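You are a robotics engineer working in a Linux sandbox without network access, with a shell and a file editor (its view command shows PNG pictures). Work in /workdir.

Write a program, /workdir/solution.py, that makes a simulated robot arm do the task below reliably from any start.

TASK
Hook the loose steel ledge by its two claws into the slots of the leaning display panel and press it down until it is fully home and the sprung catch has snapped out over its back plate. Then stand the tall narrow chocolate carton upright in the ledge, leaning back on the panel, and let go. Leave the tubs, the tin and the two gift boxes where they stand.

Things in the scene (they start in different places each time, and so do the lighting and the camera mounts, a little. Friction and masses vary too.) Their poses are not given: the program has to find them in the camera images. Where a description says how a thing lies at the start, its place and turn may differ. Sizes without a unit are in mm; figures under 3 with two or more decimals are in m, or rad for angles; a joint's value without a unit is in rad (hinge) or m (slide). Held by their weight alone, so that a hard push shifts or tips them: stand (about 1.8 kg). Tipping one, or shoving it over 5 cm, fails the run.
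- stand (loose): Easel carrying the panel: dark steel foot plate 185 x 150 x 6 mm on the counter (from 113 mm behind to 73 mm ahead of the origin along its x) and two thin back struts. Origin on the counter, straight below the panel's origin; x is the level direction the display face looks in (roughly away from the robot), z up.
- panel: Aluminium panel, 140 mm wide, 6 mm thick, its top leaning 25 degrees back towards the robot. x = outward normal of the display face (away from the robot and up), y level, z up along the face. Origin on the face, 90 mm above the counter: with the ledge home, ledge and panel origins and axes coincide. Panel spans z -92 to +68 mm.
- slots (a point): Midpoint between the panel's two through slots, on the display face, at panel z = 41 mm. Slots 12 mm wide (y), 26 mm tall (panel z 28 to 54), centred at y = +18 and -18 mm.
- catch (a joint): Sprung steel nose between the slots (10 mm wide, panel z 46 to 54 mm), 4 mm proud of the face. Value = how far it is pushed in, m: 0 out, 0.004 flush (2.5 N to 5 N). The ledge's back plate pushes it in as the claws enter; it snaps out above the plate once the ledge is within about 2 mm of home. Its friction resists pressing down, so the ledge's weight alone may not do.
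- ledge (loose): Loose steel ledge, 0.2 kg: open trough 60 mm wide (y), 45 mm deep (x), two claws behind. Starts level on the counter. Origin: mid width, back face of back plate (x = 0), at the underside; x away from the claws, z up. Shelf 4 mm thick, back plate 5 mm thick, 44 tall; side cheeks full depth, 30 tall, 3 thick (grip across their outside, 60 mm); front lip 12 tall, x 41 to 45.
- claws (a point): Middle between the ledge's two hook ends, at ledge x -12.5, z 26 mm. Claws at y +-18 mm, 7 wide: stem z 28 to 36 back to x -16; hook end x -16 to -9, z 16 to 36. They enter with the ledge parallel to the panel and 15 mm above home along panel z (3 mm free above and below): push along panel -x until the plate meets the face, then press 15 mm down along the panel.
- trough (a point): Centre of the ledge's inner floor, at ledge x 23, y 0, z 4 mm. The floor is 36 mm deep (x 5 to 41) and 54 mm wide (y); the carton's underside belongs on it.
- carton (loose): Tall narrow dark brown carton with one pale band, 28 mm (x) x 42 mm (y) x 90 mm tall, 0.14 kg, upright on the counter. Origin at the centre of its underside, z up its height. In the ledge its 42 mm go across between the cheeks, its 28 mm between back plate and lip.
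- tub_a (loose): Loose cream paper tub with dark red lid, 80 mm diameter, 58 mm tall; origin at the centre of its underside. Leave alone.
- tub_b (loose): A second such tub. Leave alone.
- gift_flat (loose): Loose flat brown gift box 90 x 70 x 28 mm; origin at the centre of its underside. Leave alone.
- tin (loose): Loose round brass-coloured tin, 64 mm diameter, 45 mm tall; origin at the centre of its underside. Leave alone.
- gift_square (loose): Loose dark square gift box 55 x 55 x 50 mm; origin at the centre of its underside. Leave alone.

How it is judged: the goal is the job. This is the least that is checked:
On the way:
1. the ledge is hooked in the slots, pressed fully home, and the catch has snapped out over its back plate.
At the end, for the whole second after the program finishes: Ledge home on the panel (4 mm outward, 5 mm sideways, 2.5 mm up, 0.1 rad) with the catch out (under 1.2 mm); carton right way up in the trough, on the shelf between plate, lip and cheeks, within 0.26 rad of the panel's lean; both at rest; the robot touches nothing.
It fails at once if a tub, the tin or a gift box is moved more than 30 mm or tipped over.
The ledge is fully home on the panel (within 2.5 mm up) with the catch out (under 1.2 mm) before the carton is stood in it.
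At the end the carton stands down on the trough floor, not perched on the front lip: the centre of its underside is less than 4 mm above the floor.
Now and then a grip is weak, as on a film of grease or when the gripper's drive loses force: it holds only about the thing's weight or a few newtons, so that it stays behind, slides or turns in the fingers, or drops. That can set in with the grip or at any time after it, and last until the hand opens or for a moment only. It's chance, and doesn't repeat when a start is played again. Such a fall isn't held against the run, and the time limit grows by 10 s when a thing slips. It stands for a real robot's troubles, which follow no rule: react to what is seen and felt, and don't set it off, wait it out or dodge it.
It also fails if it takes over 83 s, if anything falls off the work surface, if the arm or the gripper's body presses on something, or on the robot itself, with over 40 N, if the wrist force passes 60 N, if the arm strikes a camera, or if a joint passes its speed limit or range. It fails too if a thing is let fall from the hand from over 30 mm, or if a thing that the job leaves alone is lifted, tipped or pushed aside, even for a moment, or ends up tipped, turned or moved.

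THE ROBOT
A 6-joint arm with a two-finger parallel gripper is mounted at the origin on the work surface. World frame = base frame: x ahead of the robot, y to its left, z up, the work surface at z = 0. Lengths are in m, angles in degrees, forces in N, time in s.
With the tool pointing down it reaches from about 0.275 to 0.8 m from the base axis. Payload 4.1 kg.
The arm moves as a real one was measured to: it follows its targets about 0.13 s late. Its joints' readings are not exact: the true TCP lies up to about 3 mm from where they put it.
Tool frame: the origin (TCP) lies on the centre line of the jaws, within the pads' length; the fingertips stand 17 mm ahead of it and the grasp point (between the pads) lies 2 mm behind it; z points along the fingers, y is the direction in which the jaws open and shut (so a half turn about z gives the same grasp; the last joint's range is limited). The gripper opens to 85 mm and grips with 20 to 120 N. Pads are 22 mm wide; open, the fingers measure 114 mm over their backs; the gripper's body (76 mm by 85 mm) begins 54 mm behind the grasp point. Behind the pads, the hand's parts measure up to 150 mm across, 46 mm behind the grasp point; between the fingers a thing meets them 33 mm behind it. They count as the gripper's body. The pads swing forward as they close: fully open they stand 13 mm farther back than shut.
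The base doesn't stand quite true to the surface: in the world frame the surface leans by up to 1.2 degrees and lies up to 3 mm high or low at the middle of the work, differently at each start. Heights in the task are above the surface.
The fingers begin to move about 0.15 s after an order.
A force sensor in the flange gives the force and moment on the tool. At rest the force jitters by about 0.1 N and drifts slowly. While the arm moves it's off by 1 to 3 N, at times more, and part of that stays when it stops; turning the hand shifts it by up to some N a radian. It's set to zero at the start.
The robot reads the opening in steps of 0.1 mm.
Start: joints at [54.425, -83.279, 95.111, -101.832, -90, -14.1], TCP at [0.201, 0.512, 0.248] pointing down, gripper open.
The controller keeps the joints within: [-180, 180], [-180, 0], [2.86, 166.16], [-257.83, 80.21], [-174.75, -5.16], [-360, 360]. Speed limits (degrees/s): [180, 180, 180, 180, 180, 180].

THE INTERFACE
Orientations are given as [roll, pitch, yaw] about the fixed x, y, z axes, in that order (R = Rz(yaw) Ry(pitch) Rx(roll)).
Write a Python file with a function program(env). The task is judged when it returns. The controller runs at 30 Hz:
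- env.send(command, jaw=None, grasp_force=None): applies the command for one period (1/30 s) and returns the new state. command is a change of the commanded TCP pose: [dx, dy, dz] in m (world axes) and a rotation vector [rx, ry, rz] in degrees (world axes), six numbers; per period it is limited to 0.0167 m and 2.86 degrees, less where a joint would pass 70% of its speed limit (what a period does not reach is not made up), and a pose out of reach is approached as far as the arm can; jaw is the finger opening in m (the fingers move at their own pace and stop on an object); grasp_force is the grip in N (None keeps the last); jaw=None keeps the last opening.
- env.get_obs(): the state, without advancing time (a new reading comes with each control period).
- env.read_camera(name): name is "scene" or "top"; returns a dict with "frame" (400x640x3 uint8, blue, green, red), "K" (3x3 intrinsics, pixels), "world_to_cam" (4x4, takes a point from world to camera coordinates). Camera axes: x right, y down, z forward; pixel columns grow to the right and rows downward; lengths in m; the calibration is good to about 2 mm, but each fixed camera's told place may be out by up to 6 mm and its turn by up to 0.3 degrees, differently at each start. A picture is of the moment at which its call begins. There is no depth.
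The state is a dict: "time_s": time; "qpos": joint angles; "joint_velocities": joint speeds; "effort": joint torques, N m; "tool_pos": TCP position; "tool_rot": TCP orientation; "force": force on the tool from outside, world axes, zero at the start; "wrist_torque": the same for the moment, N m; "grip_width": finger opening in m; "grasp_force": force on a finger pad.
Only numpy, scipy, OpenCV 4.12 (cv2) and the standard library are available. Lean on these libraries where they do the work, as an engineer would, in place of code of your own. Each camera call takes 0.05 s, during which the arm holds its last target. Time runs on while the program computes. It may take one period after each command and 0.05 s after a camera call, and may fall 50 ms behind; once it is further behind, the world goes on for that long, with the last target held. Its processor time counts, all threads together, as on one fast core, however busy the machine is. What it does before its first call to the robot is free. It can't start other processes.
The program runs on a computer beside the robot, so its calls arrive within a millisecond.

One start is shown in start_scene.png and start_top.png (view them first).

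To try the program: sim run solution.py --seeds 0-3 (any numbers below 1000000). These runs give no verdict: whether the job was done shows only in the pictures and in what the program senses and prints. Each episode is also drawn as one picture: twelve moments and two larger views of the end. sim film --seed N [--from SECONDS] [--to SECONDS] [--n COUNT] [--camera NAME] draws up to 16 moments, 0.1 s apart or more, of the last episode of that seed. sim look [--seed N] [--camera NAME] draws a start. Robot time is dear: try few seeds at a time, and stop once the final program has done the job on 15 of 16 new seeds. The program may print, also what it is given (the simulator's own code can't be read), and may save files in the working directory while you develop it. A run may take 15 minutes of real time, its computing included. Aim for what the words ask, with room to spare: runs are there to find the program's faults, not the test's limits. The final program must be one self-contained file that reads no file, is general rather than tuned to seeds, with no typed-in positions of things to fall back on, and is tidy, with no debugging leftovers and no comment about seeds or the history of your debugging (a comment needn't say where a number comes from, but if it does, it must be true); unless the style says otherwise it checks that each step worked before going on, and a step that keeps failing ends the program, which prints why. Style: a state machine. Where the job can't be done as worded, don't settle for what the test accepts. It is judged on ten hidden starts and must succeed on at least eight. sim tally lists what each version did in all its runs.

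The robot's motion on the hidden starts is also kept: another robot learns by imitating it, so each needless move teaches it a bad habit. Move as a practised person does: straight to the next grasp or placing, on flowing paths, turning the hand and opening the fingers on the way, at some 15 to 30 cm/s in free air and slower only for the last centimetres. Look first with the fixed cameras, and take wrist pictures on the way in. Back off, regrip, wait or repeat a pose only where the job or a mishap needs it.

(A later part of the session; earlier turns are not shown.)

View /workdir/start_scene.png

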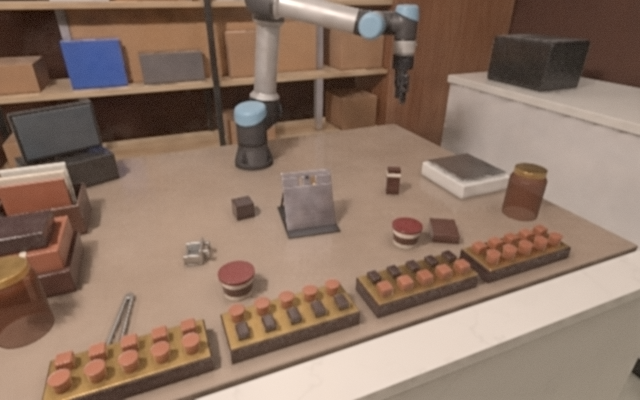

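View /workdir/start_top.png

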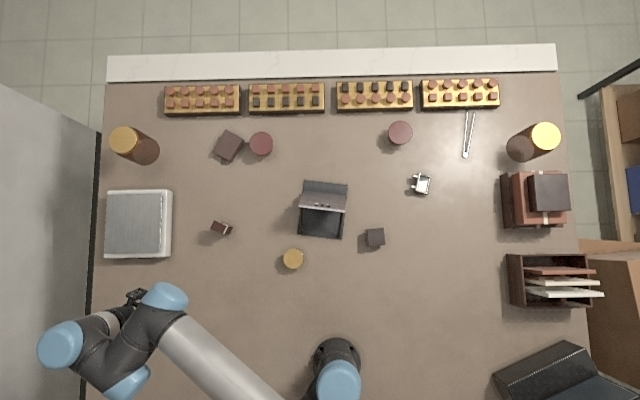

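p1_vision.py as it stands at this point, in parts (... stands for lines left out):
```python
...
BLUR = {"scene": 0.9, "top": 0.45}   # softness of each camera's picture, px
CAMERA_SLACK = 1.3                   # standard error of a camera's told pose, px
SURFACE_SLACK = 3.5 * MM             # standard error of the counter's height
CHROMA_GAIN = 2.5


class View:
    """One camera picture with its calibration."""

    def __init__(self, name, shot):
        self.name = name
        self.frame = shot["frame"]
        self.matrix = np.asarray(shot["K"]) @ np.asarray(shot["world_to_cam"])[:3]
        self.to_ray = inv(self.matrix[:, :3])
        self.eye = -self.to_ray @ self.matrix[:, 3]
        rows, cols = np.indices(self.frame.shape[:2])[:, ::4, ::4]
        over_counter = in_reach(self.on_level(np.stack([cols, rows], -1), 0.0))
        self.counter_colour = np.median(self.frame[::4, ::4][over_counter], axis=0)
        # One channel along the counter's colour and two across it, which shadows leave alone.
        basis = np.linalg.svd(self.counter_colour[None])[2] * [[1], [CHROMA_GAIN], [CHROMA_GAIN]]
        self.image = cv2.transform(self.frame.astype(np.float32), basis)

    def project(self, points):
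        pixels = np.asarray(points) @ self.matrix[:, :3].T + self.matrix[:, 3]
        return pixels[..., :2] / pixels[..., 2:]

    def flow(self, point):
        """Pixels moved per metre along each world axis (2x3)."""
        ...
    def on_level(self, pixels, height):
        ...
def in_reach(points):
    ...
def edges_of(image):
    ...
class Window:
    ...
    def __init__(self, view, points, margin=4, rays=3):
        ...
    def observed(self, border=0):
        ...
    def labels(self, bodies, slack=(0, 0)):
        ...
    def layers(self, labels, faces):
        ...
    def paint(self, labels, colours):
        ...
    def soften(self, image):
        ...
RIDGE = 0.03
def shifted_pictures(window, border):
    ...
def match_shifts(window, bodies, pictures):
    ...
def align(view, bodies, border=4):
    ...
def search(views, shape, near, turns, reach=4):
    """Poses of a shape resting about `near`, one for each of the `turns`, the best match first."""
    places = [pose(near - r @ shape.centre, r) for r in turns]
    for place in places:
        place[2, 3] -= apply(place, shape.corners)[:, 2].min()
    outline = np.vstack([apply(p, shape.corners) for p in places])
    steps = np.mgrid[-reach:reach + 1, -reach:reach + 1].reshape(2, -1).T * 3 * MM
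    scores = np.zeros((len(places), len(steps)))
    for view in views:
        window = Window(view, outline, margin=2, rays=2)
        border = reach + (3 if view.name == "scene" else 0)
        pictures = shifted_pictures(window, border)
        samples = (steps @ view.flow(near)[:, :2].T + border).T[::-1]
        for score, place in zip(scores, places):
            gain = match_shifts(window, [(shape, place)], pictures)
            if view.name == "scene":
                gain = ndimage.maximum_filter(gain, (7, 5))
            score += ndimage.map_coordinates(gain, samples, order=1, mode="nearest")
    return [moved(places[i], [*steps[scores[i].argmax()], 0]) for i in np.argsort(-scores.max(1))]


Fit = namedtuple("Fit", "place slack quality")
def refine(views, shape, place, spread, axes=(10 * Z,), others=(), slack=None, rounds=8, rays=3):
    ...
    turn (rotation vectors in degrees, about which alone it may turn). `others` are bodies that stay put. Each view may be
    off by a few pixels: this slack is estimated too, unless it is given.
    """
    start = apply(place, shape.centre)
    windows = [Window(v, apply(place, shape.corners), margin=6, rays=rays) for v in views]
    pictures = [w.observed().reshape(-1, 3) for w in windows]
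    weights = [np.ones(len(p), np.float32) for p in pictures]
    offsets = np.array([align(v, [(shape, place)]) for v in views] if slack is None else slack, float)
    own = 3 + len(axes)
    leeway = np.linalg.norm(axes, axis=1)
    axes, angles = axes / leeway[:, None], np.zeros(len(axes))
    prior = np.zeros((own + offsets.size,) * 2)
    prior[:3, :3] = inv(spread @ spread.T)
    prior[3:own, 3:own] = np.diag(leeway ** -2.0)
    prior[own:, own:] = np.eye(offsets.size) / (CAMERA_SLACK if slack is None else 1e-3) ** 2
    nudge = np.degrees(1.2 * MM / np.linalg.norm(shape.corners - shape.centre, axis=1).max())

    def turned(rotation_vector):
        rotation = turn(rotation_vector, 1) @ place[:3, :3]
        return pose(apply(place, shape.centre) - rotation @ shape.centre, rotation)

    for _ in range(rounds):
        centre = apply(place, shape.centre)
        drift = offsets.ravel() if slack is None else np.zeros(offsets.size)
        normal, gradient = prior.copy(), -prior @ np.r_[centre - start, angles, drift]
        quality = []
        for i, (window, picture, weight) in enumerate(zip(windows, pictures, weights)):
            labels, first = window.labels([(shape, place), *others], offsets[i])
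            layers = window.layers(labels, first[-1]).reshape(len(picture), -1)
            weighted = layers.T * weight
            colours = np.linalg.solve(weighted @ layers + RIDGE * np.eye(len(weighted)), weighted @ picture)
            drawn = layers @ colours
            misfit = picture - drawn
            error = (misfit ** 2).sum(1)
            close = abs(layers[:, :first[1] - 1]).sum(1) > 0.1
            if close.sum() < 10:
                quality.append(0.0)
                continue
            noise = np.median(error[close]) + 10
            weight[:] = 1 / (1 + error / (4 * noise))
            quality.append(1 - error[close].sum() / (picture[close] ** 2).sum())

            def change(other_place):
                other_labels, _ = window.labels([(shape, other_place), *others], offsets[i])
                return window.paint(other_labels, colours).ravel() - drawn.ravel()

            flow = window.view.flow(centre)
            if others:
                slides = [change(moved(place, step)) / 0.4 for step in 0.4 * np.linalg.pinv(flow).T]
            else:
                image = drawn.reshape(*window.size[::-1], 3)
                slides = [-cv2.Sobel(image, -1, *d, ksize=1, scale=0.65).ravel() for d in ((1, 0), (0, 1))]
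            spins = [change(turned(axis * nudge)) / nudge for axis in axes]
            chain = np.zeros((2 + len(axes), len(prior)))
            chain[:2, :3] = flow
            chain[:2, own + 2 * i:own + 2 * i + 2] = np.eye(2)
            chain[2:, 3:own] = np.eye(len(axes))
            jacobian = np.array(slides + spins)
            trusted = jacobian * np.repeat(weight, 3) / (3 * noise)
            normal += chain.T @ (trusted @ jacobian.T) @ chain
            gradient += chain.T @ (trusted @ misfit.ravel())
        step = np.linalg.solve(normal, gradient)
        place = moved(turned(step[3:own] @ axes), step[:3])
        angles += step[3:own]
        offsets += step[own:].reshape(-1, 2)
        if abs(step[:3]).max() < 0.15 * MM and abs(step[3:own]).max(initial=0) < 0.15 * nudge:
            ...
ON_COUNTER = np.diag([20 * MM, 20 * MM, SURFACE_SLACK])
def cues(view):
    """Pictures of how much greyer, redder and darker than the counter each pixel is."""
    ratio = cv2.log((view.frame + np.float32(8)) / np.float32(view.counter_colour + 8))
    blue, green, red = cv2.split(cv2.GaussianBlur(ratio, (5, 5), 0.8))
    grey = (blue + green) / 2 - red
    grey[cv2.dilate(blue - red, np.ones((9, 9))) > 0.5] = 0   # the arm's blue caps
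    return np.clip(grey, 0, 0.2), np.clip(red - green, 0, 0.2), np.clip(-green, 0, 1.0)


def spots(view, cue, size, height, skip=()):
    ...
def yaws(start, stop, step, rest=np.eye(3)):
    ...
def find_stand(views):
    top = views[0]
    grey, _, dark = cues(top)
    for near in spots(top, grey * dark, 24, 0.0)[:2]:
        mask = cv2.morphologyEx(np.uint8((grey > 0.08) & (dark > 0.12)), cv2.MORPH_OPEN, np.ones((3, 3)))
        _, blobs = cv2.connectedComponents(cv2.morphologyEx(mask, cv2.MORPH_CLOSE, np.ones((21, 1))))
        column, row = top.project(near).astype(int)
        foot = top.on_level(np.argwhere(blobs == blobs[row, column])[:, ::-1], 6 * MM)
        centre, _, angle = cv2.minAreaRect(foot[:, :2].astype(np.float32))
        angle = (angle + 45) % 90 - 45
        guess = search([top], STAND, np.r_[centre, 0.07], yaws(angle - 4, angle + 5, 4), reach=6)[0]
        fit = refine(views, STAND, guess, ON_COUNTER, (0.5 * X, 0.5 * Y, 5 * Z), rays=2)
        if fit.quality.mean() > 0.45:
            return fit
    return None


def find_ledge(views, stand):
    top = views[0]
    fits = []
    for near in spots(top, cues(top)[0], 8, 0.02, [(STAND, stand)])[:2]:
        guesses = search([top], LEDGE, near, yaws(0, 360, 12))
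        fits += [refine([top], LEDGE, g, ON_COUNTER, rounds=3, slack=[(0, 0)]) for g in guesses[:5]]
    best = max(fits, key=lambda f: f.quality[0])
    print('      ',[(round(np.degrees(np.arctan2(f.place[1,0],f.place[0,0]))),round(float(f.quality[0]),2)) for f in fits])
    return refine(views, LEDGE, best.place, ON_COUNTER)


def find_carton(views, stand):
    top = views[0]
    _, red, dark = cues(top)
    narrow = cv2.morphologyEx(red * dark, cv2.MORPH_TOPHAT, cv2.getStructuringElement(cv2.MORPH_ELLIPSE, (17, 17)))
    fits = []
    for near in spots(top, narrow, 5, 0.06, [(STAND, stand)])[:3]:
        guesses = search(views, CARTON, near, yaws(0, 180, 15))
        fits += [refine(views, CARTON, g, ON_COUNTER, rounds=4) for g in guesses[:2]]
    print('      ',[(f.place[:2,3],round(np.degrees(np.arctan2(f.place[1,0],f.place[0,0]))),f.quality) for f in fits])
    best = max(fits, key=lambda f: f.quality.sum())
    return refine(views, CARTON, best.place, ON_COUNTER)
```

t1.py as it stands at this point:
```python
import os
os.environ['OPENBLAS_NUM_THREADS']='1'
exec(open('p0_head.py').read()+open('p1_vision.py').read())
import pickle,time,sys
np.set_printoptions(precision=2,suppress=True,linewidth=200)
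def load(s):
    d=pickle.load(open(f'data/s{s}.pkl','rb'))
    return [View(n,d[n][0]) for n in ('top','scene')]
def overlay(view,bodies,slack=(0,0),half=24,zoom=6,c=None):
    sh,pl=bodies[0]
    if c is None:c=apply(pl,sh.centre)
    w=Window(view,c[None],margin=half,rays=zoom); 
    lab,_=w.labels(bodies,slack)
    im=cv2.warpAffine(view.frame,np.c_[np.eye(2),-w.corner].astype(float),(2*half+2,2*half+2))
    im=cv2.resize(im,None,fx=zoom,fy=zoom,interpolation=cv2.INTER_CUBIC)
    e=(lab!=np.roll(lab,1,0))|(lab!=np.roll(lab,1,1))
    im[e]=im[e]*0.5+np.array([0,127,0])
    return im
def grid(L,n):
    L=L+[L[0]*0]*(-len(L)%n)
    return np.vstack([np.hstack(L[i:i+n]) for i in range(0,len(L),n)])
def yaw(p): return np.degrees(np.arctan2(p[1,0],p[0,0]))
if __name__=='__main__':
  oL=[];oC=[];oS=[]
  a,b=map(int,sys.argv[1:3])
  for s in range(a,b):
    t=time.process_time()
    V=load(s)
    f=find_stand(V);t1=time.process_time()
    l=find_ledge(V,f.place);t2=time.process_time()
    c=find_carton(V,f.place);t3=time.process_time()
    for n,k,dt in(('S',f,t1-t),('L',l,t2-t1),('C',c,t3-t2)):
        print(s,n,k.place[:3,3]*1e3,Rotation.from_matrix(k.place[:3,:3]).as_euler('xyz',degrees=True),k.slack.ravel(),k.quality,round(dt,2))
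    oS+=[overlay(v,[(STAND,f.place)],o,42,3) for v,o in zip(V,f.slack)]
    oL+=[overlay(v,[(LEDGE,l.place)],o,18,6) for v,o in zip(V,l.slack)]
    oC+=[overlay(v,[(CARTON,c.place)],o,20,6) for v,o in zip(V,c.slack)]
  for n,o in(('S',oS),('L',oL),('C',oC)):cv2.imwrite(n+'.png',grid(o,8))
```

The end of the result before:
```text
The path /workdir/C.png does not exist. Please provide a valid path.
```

```bash
cd /workdir; sed -i 's/\[align(v, \[(shape, place)\]) for v in views\] if slack is None/[align(v, [(shape, place)]) if v.name == "scene" else (0, 0) for v in views] if slack is None/' p1_vision.py; cat > t2.py <<'E'
from t1 import *
o=[]
for s in (15,16,21,24,25,0):
    V=load(s);g,r,d=cues(V[0])
    print(s,spots(V[0],g*d,24,0))
    o.append(np.hstack([g*1200,d*255,((g>0.08)&(d>0.12))*255]).reshape(400,3,640)[100:300,:,200:450].reshape(200,-1))
cv2.imwrite('T.png',grid(o,2))
E
python3 t2.py
```

View /workdir/T.png

```text
15 [[0.49 0.08 0.  ]]
16 [[0.46 0.1  0.  ]]
21 [[0.58 0.1  0.  ]]
24 [[0.48 0.09 0.  ]]
25 [[ 0.55 -0.13  0.  ]]
0 [[0.49 0.07 0.  ]]
[ WARN:0@0.320] global loadsave.cpp:1063 imwrite_ Unsupported depth image for selected encoder is fallbacked to CV_8U.
```

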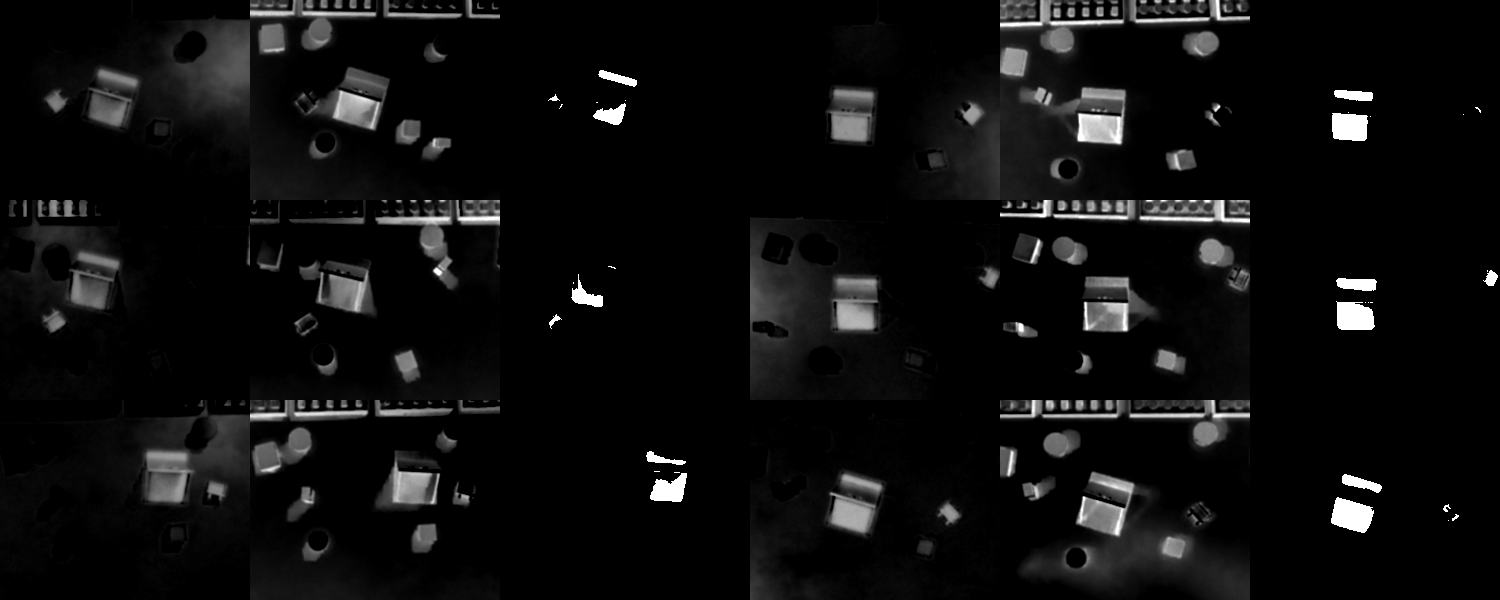

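```bash
cd /workdir; python3 - <<'E'
s=open('p1_vision.py').read()
s=s.replace('''    def __init__(self, name, shot):
        self.name = name
        self.frame = shot["frame"]
        self.matrix = np.asarray(shot["K"]) @ np.asarray(shot["world_to_cam"])[:3]
''','''    def __init__(self, name, frame, matrix):
        self.name, self.frame, self.matrix = name, frame, matrix
''')
s=s.replace('''    def project(self''','''    def halved(self):
        frame = cv2.resize(self.frame, None, fx=0.5, fy=0.5, interpolation=cv2.INTER_AREA)
        return View(self.name, frame, [[0.5, 0, -0.25], [0, 0.5, -0.25], [0, 0, 1]] @ self.matrix)

    def project(self''')
s=s.replace("reshape(2, -1).T * 3 * MM\n","reshape(2, -1).T / abs(views[0].flow(near)).max()\n")
a=s.index('    grey, _, dark = cues(top)');b=s.index('        fit = refine(views, STAND')
s=s[:a]+'''    for near in spots(top, cues(top)[0], 22, 0.03)[:2]:
        guess = search([top.halved()], STAND, near, yaws(-42, 43, 6), reach=7)[0]
        guess = refine([top], STAND, guess, ON_COUNTER, slack=[(0, 0)], rounds=3, rays=2).place
'''+s[b:]
s=s.replace("np.clip(grey, 0, 0.2)","np.clip(grey, -0.03, 0.2)")
s=s.replace("print('      ',","0 and print('      ',")
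s=s.replace('''    best = max(fits, key=lambda f: f.quality[0])
''','''    fits = [refine(views, LEDGE, f.place, ON_COUNTER) for f in sorted(fits, key=lambda f: -f.quality[0])[:3]]
    print('      ',[(round(np.degrees(np.arctan2(f.place[1,0],f.place[0,0]))),f.quality) for f in fits])
    best = max(fits, key=lambda f: f.quality @ (2,1))
''')
open('p1_vision.py','w').write(s)
s=open('t1.py').read()
s=s.replace("View(n,d[n][0])","View(n,d[n][0]['frame'],d[n][0]['K']@d[n][0]['world_to_cam'][:3])")
open('t1.py','w').write(s)
E
python3 t1.py 0 32
```

View /workdir/L.png

View /workdir/C.png

```text
       [(-48, array([0.75, 0.59])), (132, array([0.55, 0.57])), (-52, array([0.52, 0.6 ]))]
0 S [537.51  57.34   5.38] [  0.28   0.52 -16.78] [-0.1  -1.26 -0.49 -2.3 ] [0.82 0.65] 0.17
0 L [ 469.62 -230.33    5.21] [  0.     0.   -48.18] [-0.54 -0.58 -0.59 -0.81] [0.76 0.6 ] 0.19
0 C [553.18 303.32   8.16] [  0.     0.   103.05] [ 0.12 -1.35 -0.3  -2.49] [0.72 0.75] 0.13
       [(-85, array([0.62, 0.53])), (-89, array([0.64, 0.77])), (-8, array([0.32, 0.11]))]
1 S [683.53 -34.79  -4.88] [ 0.6   1.15 16.48] [-1.72  0.46 -1.14  1.57] [0.75 0.76] 0.2
1 L [ 599.8  -311.6    -5.72] [  0.     0.   -87.91] [-0.3   0.28 -0.15  0.39] [0.32 0.76] 0.19
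1 C [515.02 373.28  -2.52] [ 0.    0.   68.62] [-0.84 -0.25 -0.81  0.67] [0.62 0.86] 0.05
       [(95, array([0.68, 0.47])), (-84, array([0.44, 0.18])), (89, array([0.32, 0.33]))]
2 S [607.82  26.55   1.21] [  0.62   0.53 -13.47] [-0.08 -0.35 -0.19 -0.53] [0.76 0.64] 0.12
2 L [ 584.56 -290.28   -0.31] [ 0.    0.   95.03] [0.03 0.03 0.03 0.04] [0.66 0.48] 0.15
2 C [516.11 257.23   4.59] [0.   0.   5.65] [-0.01 -0.47 -0.18 -0.81] [0.68 0.79] 0.11
       [(49, array([0.57, 0.5 ])), (-130, array([0.49, 0.25])), (-125, array([0.4 , 0.22]))]
3 S [ 679.76 -124.04   -0.39] [ 0.23 -0.43  2.77] [0.55 0.31 0.49 0.19] [0.82 0.75] 0.15
3 L [ 604.07 -323.52   -2.76] [ 0.    0.   49.76] [0.7  0.35 0.58 0.31] [0.54 0.51] 0.16
3 C [527.51 278.91  -0.87] [ 0.    0.   83.22] [0.25 0.23 0.31 0.08] [0.58 0.86] 0.11
       [(-127, array([0.53, 0.75])), (179, array([0.37, 0.11])), (171, array([0.38, 0.1 ]))]
4 S [629.96  59.36   1.78] [ -0.32   1.07 -13.72] [ 0.26 -0.38  0.05 -0.83] [0.75 0.7 ] 0.15
4 L [ 601.3  -231.79    2.67] [   0.      0.   -126.53] [-0.16 -0.31 -0.2  -0.37] [0.52 0.76] 0.17
4 C [493.54 260.79   5.08] [ 0.   0.  57.1] [ 0.46 -0.27  0.28 -1.  ] [0.8  0.88] 0.05
       [(72, array([0.46, 0.64])), (68, array([0.35, 0.57])), (-45, array([0.3 , 0.09]))]
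5 S [652.12  30.55  -0.75] [ 0.56  0.57 -6.95] [-0.49 -0.05 -0.41  0.22] [0.77 0.73] 0.13
5 L [500.32 251.39   0.53] [ 0.   0.  71.9] [-0.21 -0.18 -0.24 -0.1 ] [0.41 0.66] 0.19
5 C [ 379.85 -305.11   -3.59] [ 0.    0.   82.98] [-0.97  0.21 -0.78  0.46] [0.83 0.85] 0.09
       [(-157, array([0.6 , 0.71])), (-160, array([0.65, 0.68])), (22, array([0.44, 0.29]))]
6 S [522.65 -79.18   0.41] [ 0.32  0.5  -4.34] [ 0.27 -0.03  0.21 -0.24] [0.86 0.69] 0.16
6 L [531.58 406.66   1.04] [   0.      0.   -158.83] [ 0.48  0.2   0.49 -0.3 ] [0.65 0.68] 0.16
6 C [ 603.82 -262.66   -0.01] [0.  0.  0.5] [0.   0.01 0.   0.01] [0.72 0.8 ] 0.05
       [(31, array([0.64, 0.66])), (32, array([0.63, 0.66])), (-145, array([0.45, 0.29]))]
7 S [535.65  50.35   2.22] [ 0.79  0.24 -9.88] [ 0.9  -0.09  0.72 -1.01] [0.69 0.9 ] 0.16
7 L [ 473.14 -217.95   -0.04] [ 0.    0.   31.56] [0.21 0.06 0.18 0.02] [0.6  0.65] 0.17
7 C [558.98 305.8    6.12] [ 0.    0.   16.24] [ 1.08  0.05  0.86 -1.26] [0.66 0.89] 0.12
       [(82, array([0.68, 0.79])), (171, array([0.42, 0.04])), (-8, array([0.44, 0.19]))]
8 S [601.58  50.19  -3.62] [ 0.35  0.48 10.67] [0.3  0.87 0.54 1.31] [0.78 0.78] 0.13
8 L [522.24 275.77  -5.57] [ 0.    0.   82.07] [0.27 0.73 0.5  0.94] [0.69 0.79] 0.19
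8 C [ 407.62 -320.24   -3.16] [ 0.    0.   83.02] [0.8  0.22 0.7  0.38] [0.6  0.79] 0.05
       [(135, array([0.72, 0.6 ])), (-45, array([0.38, 0.46])), (143, array([0.39, 0.5 ]))]
9 S [561.54  83.06   1.01] [ 0.25  1.1  10.44] [-0.56 -0.51 -0.64 -0.5 ] [0.73 0.73] 0.15
9 L [523.58 369.66   0.66] [  0.     0.   135.06] [-0.44 -0.33 -0.5  -0.05] [0.66 0.62] 0.16
9 C [ 405.58 -382.19    5.28] [ 0.    0.   -1.18] [ 0.05 -0.43 -0.08 -0.78] [0.84 0.84] 0.08
       [(-103, array([0.62, 0.72])), (-102, array([0.59, 0.73])), (-3, array([0.31, 0.26]))]
10 S [638.7    4.3   -0.24] [ -0.01   0.13 -11.99] [0.63 0.3  0.57 0.03] [0.8  0.72] 0.08
10 L [ 570.54 -271.68   -2.89] [   0.      0.   -102.74] [0.43 0.36 0.41 0.41] [0.39 0.72] 0.17
10 C [489.04 259.46   2.6 ] [ 0.    0.   21.97] [ 0.87  0.19  0.82 -0.64] [0.54 0.83] 0.05
       [(-81, array([0.58, 0.27])), (171, array([0.5 , 0.12])), (180, array([0.4 , 0.06]))]
11 S [577.48  95.23  -2.27] [ -0.12   0.2  -16.05] [-0.53  0.32 -0.33  0.92] [0.79 0.66] 0.14
11 L [347.94 268.27   0.15] [  0.     0.   -82.24] [-1.51 -0.7  -1.72  0.16] [0.21 0.31] 0.16
11 C [ 500.73 -412.8    -0.31] [ 0.    0.   49.26] [-0.78  0.01 -0.58 -0.07] [0.84 0.71] 0.09
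       [(64, array([0.58, 0.55])), (67, array([0.67, 0.56])), (171, array([0.4 , 0.02]))]
12 S [703.98 101.3   -1.99] [ -0.03  -0.22 -11.1 ] [-0.55  0.3  -0.34  0.76] [0.82 0.62] 0.11
12 L [ 502.25 -375.01   -2.33] [ 0.    0.   66.86] [-0.14  0.2  -0.06  0.27] [0.7  0.57] 0.16
12 C [530.84 291.49  -4.27] [ 0.    0.   24.52] [-0.54  0.16 -0.42  0.83] [0.77 0.67] 0.12
       [(51, array([0.53, 0.71])), (-35, array([0.36, 0.09])), (-130, array([0.31, 0.15]))]
13 S [630.11 -20.01  -0.35] [ 0.03  1.07 -7.69] [-0.75 -0.27 -0.67  0.04] [0.79 0.71] 0.13
13 L [ 584.54 -295.82   -1.29] [ 0.    0.   51.38] [-0.25  0.05 -0.16  0.09] [0.49 0.7 ] 0.16
13 C [447.28 255.94   2.28] [ 0.    0.   53.11] [-0.46 -0.41 -0.56 -0.33] [0.64 0.85] 0.1
       [(-108, array([0.58, 0.61])), (73, array([0.41, 0.42])), (161, array([0.32, 0.24]))]
14 S [599.23  26.93  -0.02] [ 0.13 -0.13 12.7 ] [-0.57 -0.21 -0.52  0.04] [0.76 0.79] 0.11
14 L [580.48 260.83  -2.01] [   0.      0.   -107.37] [-0.37  0.04 -0.29  0.42] [0.57 0.6 ] 0.17
14 C [ 390.95 -217.2    -5.23] [ 0.   0.  35.2] [-0.22  0.41 -0.08  0.83] [0.01 0.91] 0.09
       [(133, array([0.72, 0.59])), (-48, array([0.5 , 0.23])), (130, array([0.71, 0.65]))]
15 S [543.71  62.88  -1.68] [  0.67   0.43 -15.61] [-0.42  0.17 -0.35  0.64] [0.75 0.72] 0.15
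15 L [519.13 237.63  -1.64] [  0.     0.   131.86] [-0.36 -0.01 -0.31  0.39] [0.73 0.59] 0.16
15 C [ 376.65 -195.51   -4.68] [0.   0.   0.01] [-0.49  0.3  -0.33  0.75] [0.65 0.91] 0.1
       [(-134, array([0.64, 0.61])), (-137, array([0.7 , 0.63])), (-10, array([0.43, 0.09]))]
16 S [512.74 100.27  -1.3 ] [-0.15  0.24 -5.2 ] [1.39 0.76 1.51 0.33] [0.78 0.81] 0.1
16 L [ 499.02 -282.08   -1.19] [   0.    0. -136.] [0.97 0.19 0.84 0.22] [0.34 0.64] 0.18
16 C [556.95 298.26  -1.26] [ 0.   0.  67.8] [0.21 0.27 0.31 0.16] [0.07 0.87] 0.06
       [(-130, array([0.43, 0.74])), (50, array([0.42, 0.5 ])), (-45, array([0.28, 0.13]))]
17 S [571.79 -68.75  -3.14] [ 0.48  0.22 -4.42] [-1.05  0.34 -0.77  1.19] [0.78 0.77] 0.15
17 L [517.23 325.83  -2.18] [   0.      0.   -129.11] [-0.27  0.08 -0.21  0.49] [0.45 0.74] 0.18
17 C [ 528.68 -297.76   -6.93] [0.   0.   8.19] [-0.87  0.45 -0.53  0.78] [0.13 0.84] 0.07
       [(157, array([0.32, 0.31])), (-114, array([0.33, 0.74])), (172, array([0.3 , 0.05]))]
18 S [548.82 -40.2   -1.59] [  0.21  -0.04 -13.07] [-0.01  0.36  0.1   0.63] [0.58 0.71] 0.12
18 L [477.71 214.99  -3.5 ] [   0.      0.   -113.06] [0.54 0.59 0.66 0.5 ] [0.34 0.75] 0.19
18 C [ 468.26 -287.01   -2.99] [ 0.    0.   91.93] [-0.04  0.29  0.05  0.47] [0.64 0.86] 0.06
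       [(15, array([0.71, 0.69])), (171, array([0.43, 0.02])), (-7, array([0.42, 0.25]))]
19 S [620.36 -50.64   2.26] [  0.59   0.16 -14.98] [-1.06 -0.89 -1.07 -0.83] [0.79 0.67] 0.16
19 L [385.16 401.45   3.4 ] [ 0.    0.   15.77] [-0.47 -0.58 -0.67 -0.57] [0.7  0.69] 0.2
19 C [ 484.77 -251.06    3.23] [ 0.    0.   76.64] [-0.51 -0.38 -0.52 -0.55] [0.12 0.47] 0.05
       [(140, array([0.61, 0.64])), (137, array([0.59, 0.61])), (170, array([0.48, 0.22]))]
20 S [ 652.33 -103.83    1.06] [-0.58  0.03  1.12] [ 0.53 -0.1   0.36 -0.39] [0.78 0.77] 0.32
20 L [525.25 198.76  -2.8 ] [  0.     0.   139.34] [-0.09  0.24  0.04  0.47] [0.6  0.63] 0.2
20 C [ 421.74 -328.21    3.24] [ 0.    0.   26.12] [ 1.1  -0.14  0.81 -0.35] [0.7  0.73] 0.13
       [(-144, array([0.56, 0.22])), (35, array([0.44, 0.17])), (-55, array([0.29, 0.19]))]
21 S [628.55  89.42   1.95] [ -0.47   1.45 -13.63] [-1.36 -1.16 -1.54 -0.79] [0.61 0.72] 0.17
21 L [485.85 229.14   3.86] [   0.      0.   -144.25] [-0.88 -0.7  -1.08 -0.43] [0.46 0.19] 0.17
21 C [ 638.33 -235.36   -0.23] [ 0.    0.   50.27] [-1.22 -0.45 -0.95 -0.24] [0.06 0.86] 0.07
       [(172, array([0.74, 0.65])), (-8, array([0.42, 0.14])), (177, array([0.45, 0.57]))]
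22 S [662.72  23.35  -0.42] [-0.1   1.18  5.31] [ 0.9   0.32  0.78 -0.07] [0.74 0.84] 0.19
22 L [562.04 243.06  -0.94] [  0.     0.   171.82] [0.57 0.36 0.59 0.06] [0.73 0.65] 0.17
22 C [ 472.07 -299.97    2.92] [ 0.    0.   52.07] [ 1.09 -0.16  0.84 -0.33] [0.83 0.88] 0.14
       [(-154, array([0.6 , 0.71])), (-152, array([0.59, 0.72])), (26, array([0.33, 0.34]))]
23 S [695.06  81.23   2.25] [ -0.28   0.96 -12.99] [ 1.21 -0.09  0.88 -0.97] [0.71 0.75] 0.32
23 L [ 534.23 -263.53    3.16] [   0.      0.   -152.43] [ 0.78 -0.1   0.55 -0.26] [0.39 0.72] 0.18
23 C [419.74 325.16   1.55] [  0.     0.   112.32] [ 0.75  0.26  0.79 -0.43] [0.79 0.91] 0.05
       [(-116, array([0.68, 0.72])), (-115, array([0.63, 0.72])), (64, array([0.41, 0.2 ]))]
24 S [534.37  92.74  -1.88] [ 0.99 -0.04  0.39] [-0.8   0.06 -0.7   0.83] [0.78 0.72] 0.16
24 L [ 622.63 -344.06   -5.84] [   0.     0.  -114.4] [0.22 0.3  0.19 0.39] [0.4  0.67] 0.2
24 C [423.58 389.     0.27] [0.   0.   8.22] [-0.64 -0.32 -0.65  0.12] [0.49 0.83] 0.09
       [(-14, array([0.67, 0.52])), (-17, array([0.71, 0.55])), (167, array([0.38, 0.29]))]
25 S [ 602.73 -140.9    -1.65] [-0.32  1.38 -4.2 ] [-0.44  0.21 -0.29  0.4 ] [0.69 0.68] 0.15
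25 L [ 512.01 -297.89   -1.35] [  0.     0.   -16.58] [0.02 0.08 0.03 0.11] [0.69 0.55] 0.16
25 C [523.29 228.96  -2.98] [ 0.    0.   83.56] [0.2  0.39 0.27 0.5 ] [0.73 0.93] 0.08
       [(174, array([0.57, 0.45])), (-6, array([0.46, 0.11])), (172, array([0.6 , 0.47]))]
26 S [686.5   24.49  -3.87] [0.02 0.47 7.06] [0.72 1.25 0.93 1.24] [0.8  0.69] 0.14
26 L [507.78 203.81  -4.02] [  0.     0.   174.22] [0.39 0.52 0.52 0.56] [0.56 0.43] 0.16
26 C [ 564.9  -376.88   -4.55] [ 0.    0.   90.51] [0.73 0.51 0.65 0.64] [0.78 0.82] 0.05
       [(148, array([0.51, 0.64])), (-33, array([0.33, 0.24])), (149, array([0.37, 0.65]))]
27 S [623.21  16.04   0.69] [ 0.69  0.66 -5.64] [ 0.69  0.06  0.56 -0.37] [0.66 0.87] 0.14
27 L [ 521.96 -401.73   -3.68] [  0.     0.   147.96] [0.96 0.44 0.81 0.66] [0.42 0.64] 0.2
27 C [575.13 252.52   2.92] [ 0.    0.   23.21] [ 0.72  0.1   0.63 -0.56] [0.74 0.91] 0.11
       [(-167, array([0.62, 0.56])), (13, array([0.36, 0.3 ])), (-173, array([0.42, 0.55]))]
28 S [549.39  90.42   0.9 ] [  0.39   0.16 -16.1 ] [ 0.33 -0.08  0.21 -0.42] [0.75 0.89] 0.15
28 L [ 572.25 -343.1     0.14] [   0.      0.   -167.84] [0.25 0.01 0.17 0.01] [0.55 0.55] 0.15
28 C [477.28 311.95   1.12] [ 0.    0.   89.55] [ 0.33  0.08  0.3  -0.24] [0.69 0.91] 0.08
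       [(150, array([0.67, 0.7 ])), (-30, array([0.58, 0.23])), (-33, array([0.39, 0.22]))]
29 S [664.16 -75.99  -1.51] [-1.07  0.57 -7.31] [-0.47  0.19 -0.32  0.47] [0.78 0.72] 0.15
29 L [ 508.42 -404.5     1.36] [  0.     0.   149.67] [-0.58 -0.17 -0.5  -0.29] [0.68 0.7 ] 0.18
29 C [543.36 273.06  -5.02] [ 0.   0.  59.6] [-0.29  0.35 -0.11  0.9 ] [0.75 0.82] 0.11
       [(130, array([0.66, 0.49])), (128, array([0.69, 0.48])), (171, array([0.42, 0.05]))]
30 S [516.83 104.11  -2.73] [-0.12 -0.03  4.27] [0.93 0.95 1.14 1.06] [0.77 0.81] 0.16
30 L [472.05 391.05  -5.96] [  0.     0.   127.18] [-0.12  0.39  0.06  0.95] [0.39 0.51] 0.2
30 C [ 511.07 -251.61   -0.72] [  0.     0.   120.51] [ 1.    0.06  0.77 -0.  ] [0.66 0.84] 0.06
       [(-56, array([0.5 , 0.71])), (172, array([0.45, 0.04])), (176, array([0.43, 0.04]))]
31 S [553.52  63.56   3.03] [ 0.43 -0.25 -0.15] [-1.03 -1.13 -1.28 -1.09] [0.7  0.75] 0.1
31 L [ 495.15 -342.55    2.42] [  0.     0.   -56.24] [-1.36 -0.43 -1.12 -0.5 ] [0.51 0.72] 0.2
31 C [625.21 330.36   8.68] [  0.     0.   115.59] [-0.18 -0.9  -0.48 -1.08] [0.31 0.75] 0.06
```

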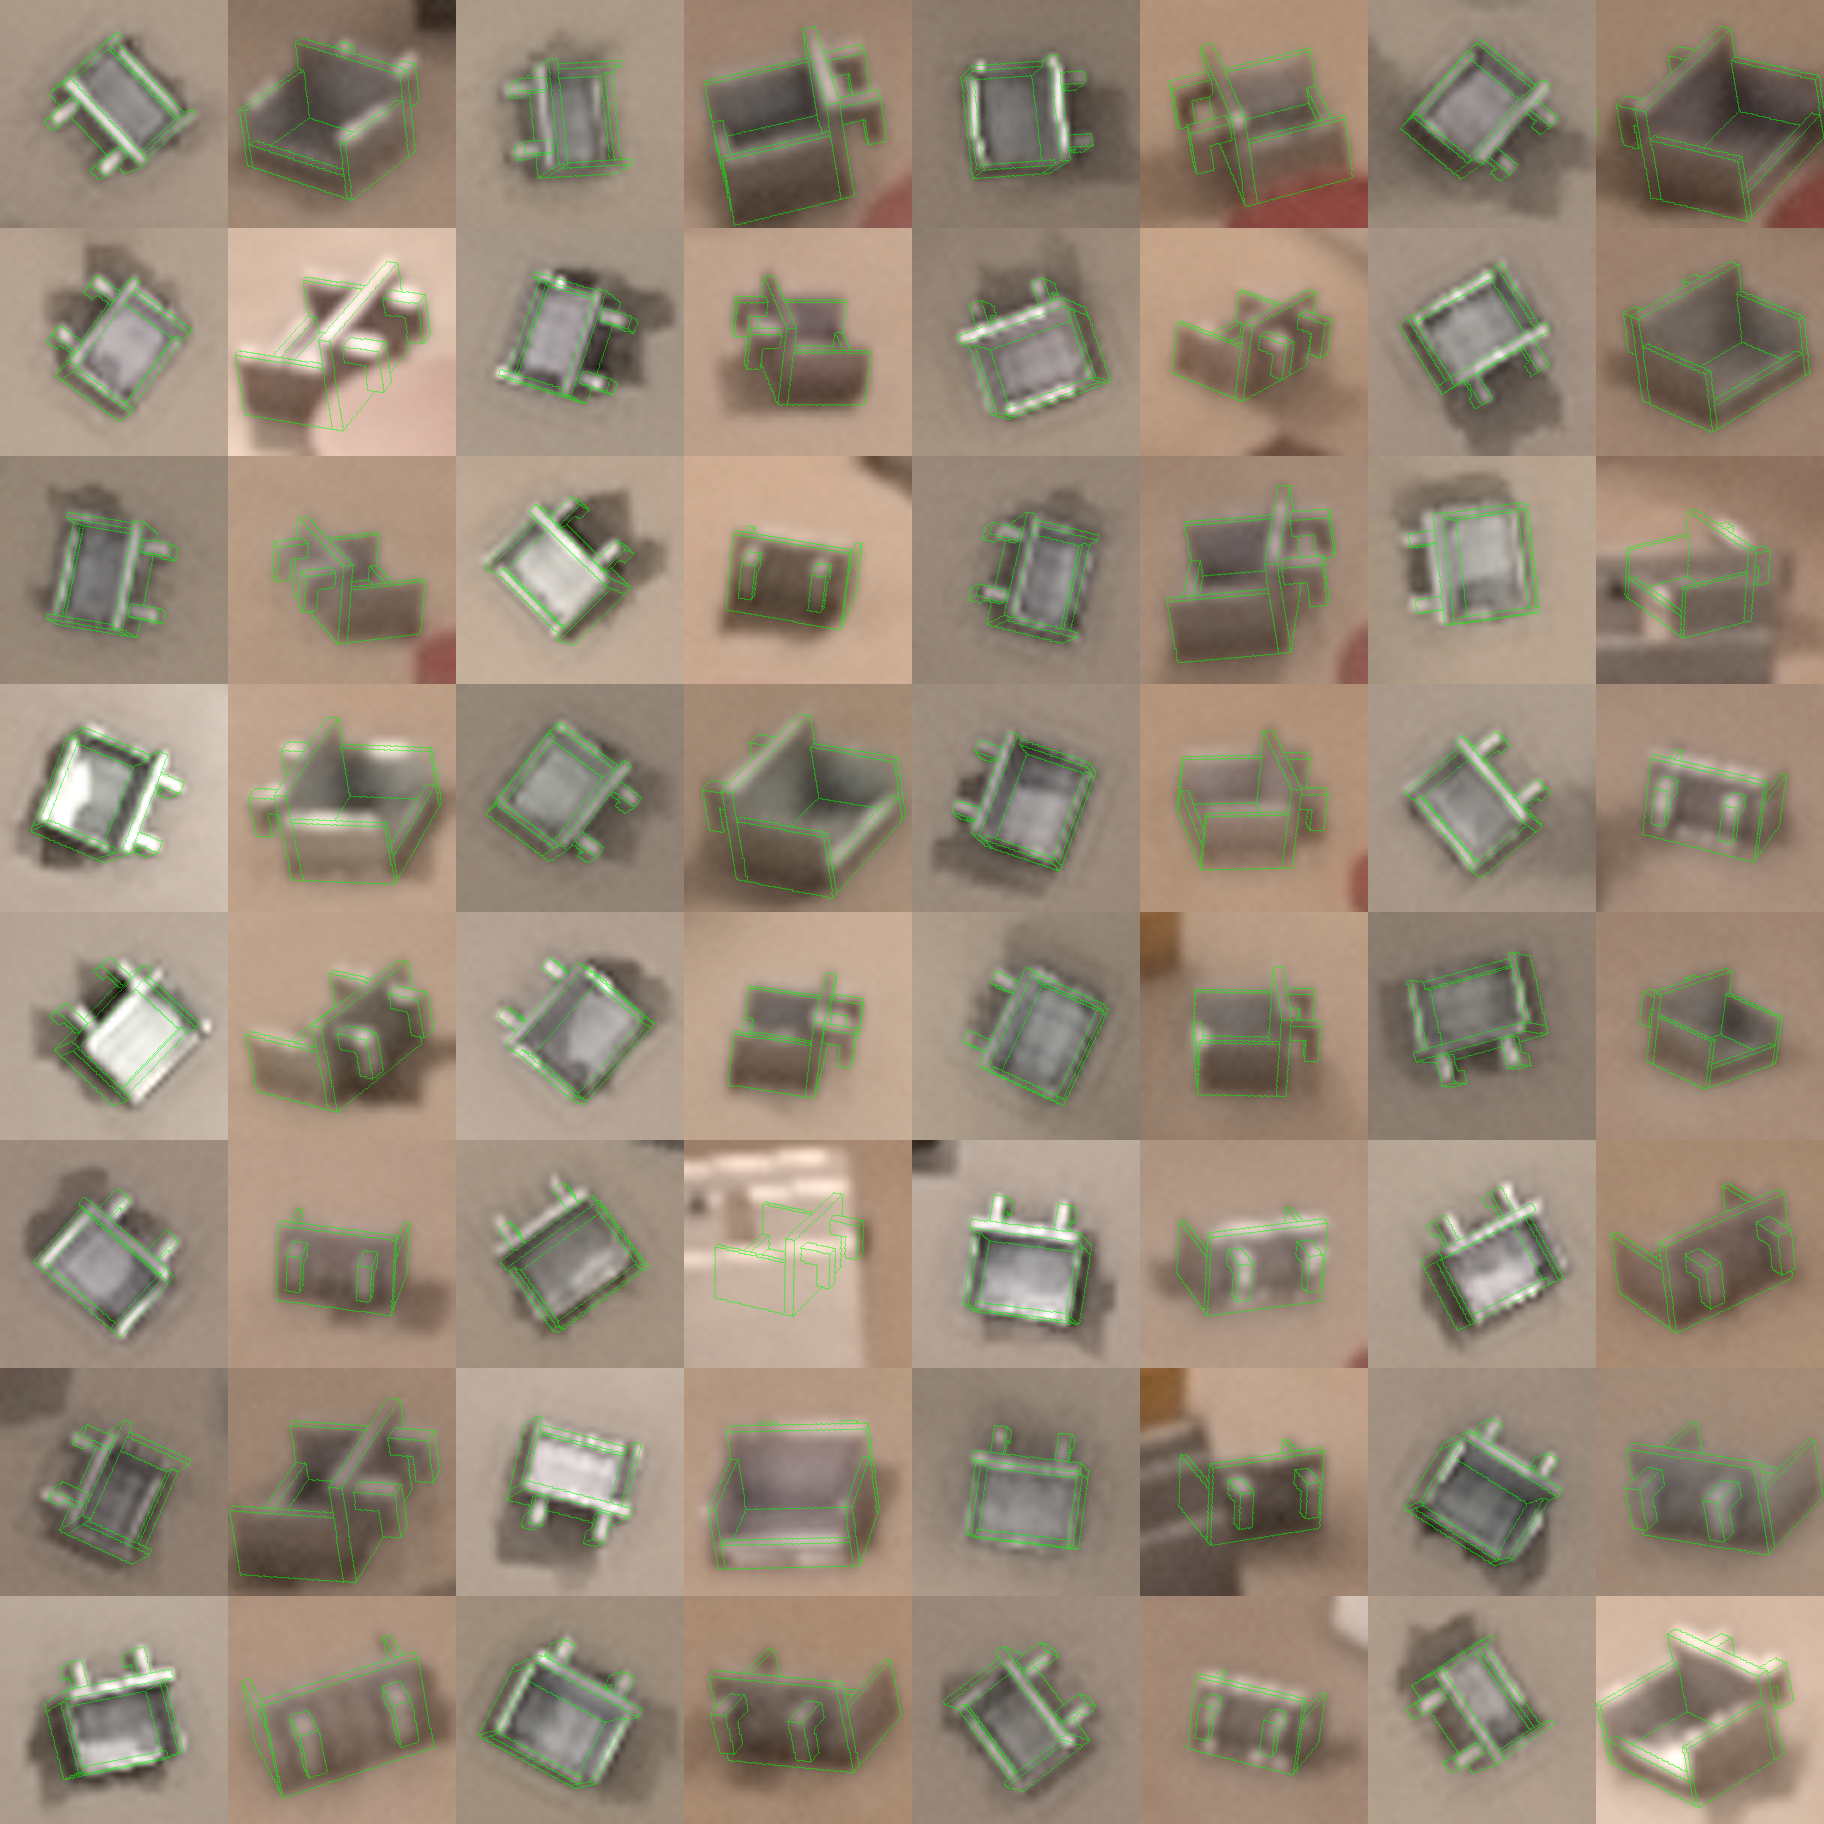

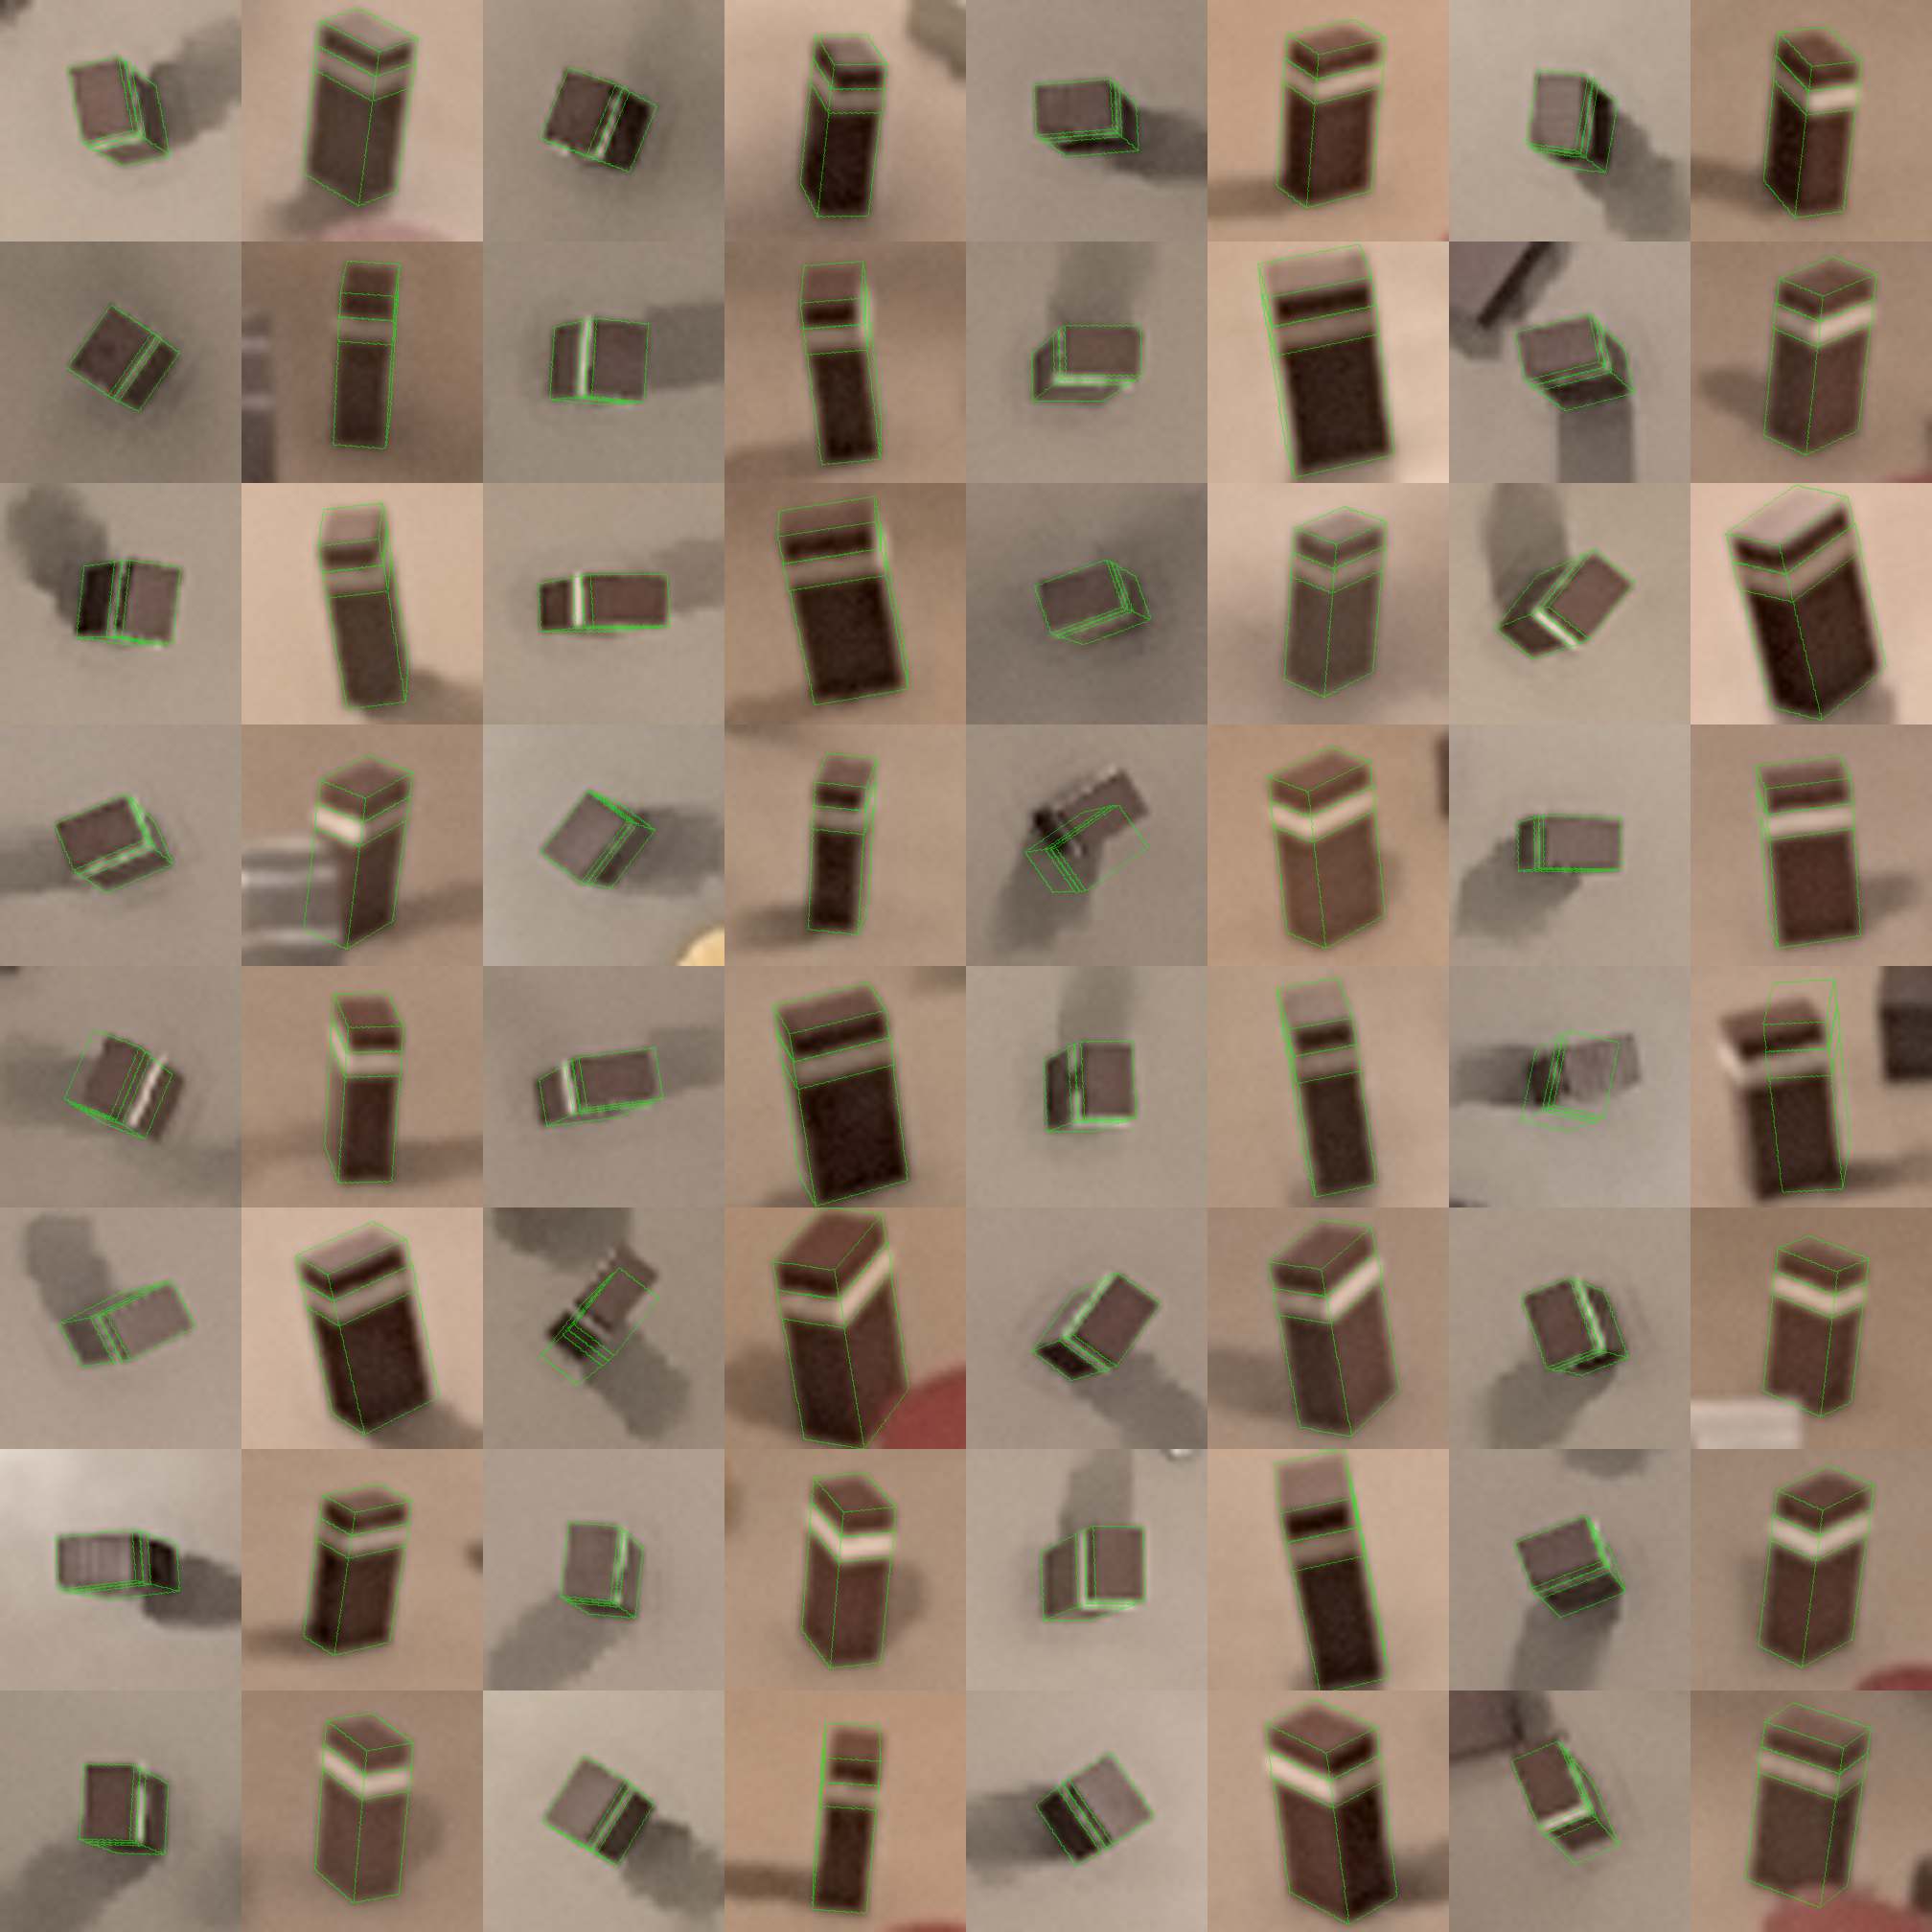

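```bash
cd /workdir; python3 - <<'E'
s=open('p1_vision.py').read()
s=s.replace("/ (3 * noise)\n","/ (0.5 * noise)\n").replace("np.degrees(1.2 * MM /","np.degrees(2.5 * MM /")
s=s.replace("        quality = []\n","        quality, nudge = [], -nudge\n").replace("< 0.15 * nudge","< 0.05 * abs(nudge)")
s=s.replace("yaws(0, 180, 15))","yaws(0, 180, 15), reach=7)").replace("(0.5 * X, 0.5 * Y, 5 * Z)","(0.2 * X, 0.2 * Y, 5 * Z)")
s=s.replace("    print('      ',","    0 and print('      ',")
open('p1_vision.py','w').write(s)
E
cat > t2.py <<'E'
import t1
from t1 import *
D=[]
for s in range(0,32,2):
    V=load(s);f=find_stand(V);D.append((V,f,find_ledge(V,f.place),find_carton(V,f.place)))
def ev(S=STAND,C=CARTON):
    return np.mean([[refine(V,sh,k.place,ON_COUNTER,rounds=5).quality for sh,k in((S,f),(LEDGE,l),(C,c))] for V,f,l,c in D],0).ravel()*100
for bt,bs in((0.1,0.6),(0.3,0.75),(0.45,0.9),(0.6,1.1)):
    BLUR.update(top=bt,scene=bs);print(bt,bs,ev())
BLUR.update(top=.3,scene=.9)
for b in((62,76),(63,75),(61,75),(63,77),(64,76),(60,76),(62,78)):
    print(b,ev(C=Shape([box("card", (-14, 14), (-21, 21), (0, 90)),box("band", (-14.3, 14.3), (-21.3, 21.3), b)]))[4:])
for x0,a,y,w in((-107,38,62,3),(-110,38,62,3),(-107,35,62,3),(-110,35,62,3),(-110,40,62,3),(-110,38,60,3),(-110,38,64,3),(-110,38,62,4),(-104,35,62,3)):
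    F=pose((x0*MM,0,6*MM),turn(Y,a))
    print(x0,a,y,w,ev(S=Shape(STAND.boxes[:-2]+[box("strut", (-w, w), ((y-w) * s, (y+w) * s), (0, 135), F) for s in SIDES]))[:2])
E
python3 t2.py
```

```text
0.1 0.6 [74.16 69.88 53.36 55.52 63.45 77.15]
0.3 0.75 [74.3  73.24 53.38 60.2  63.8  80.78]
0.45 0.9 [77.45 74.63 55.04 63.12 64.93 81.48]
0.6 1.1 [80.13 74.73 55.35 64.11 67.79 82.55]
(62, 76) [62.87 81.87]
(63, 75) [63.33 82.63]
(61, 75) [62.58 80.77]
(63, 77) [64.26 83.29]
(64, 76) [63.22 83.65]
(60, 76) [63.08 78.37]
(62, 78) [64.92 80.88]
-107 38 62 3 [74.17 74.64]
-110 38 62 3 [73.58 74.8 ]
-107 35 62 3 [72.79 74.47]
-110 35 62 3 [73.24 73.42]
-110 40 62 3 [74.04 73.59]
-110 38 60 3 [72.24 74.51]
-110 38 64 3 [71.54 74.67]
-110 38 62 4 [72.1  73.96]
-104 35 62 3 [73.44 74.15]
```

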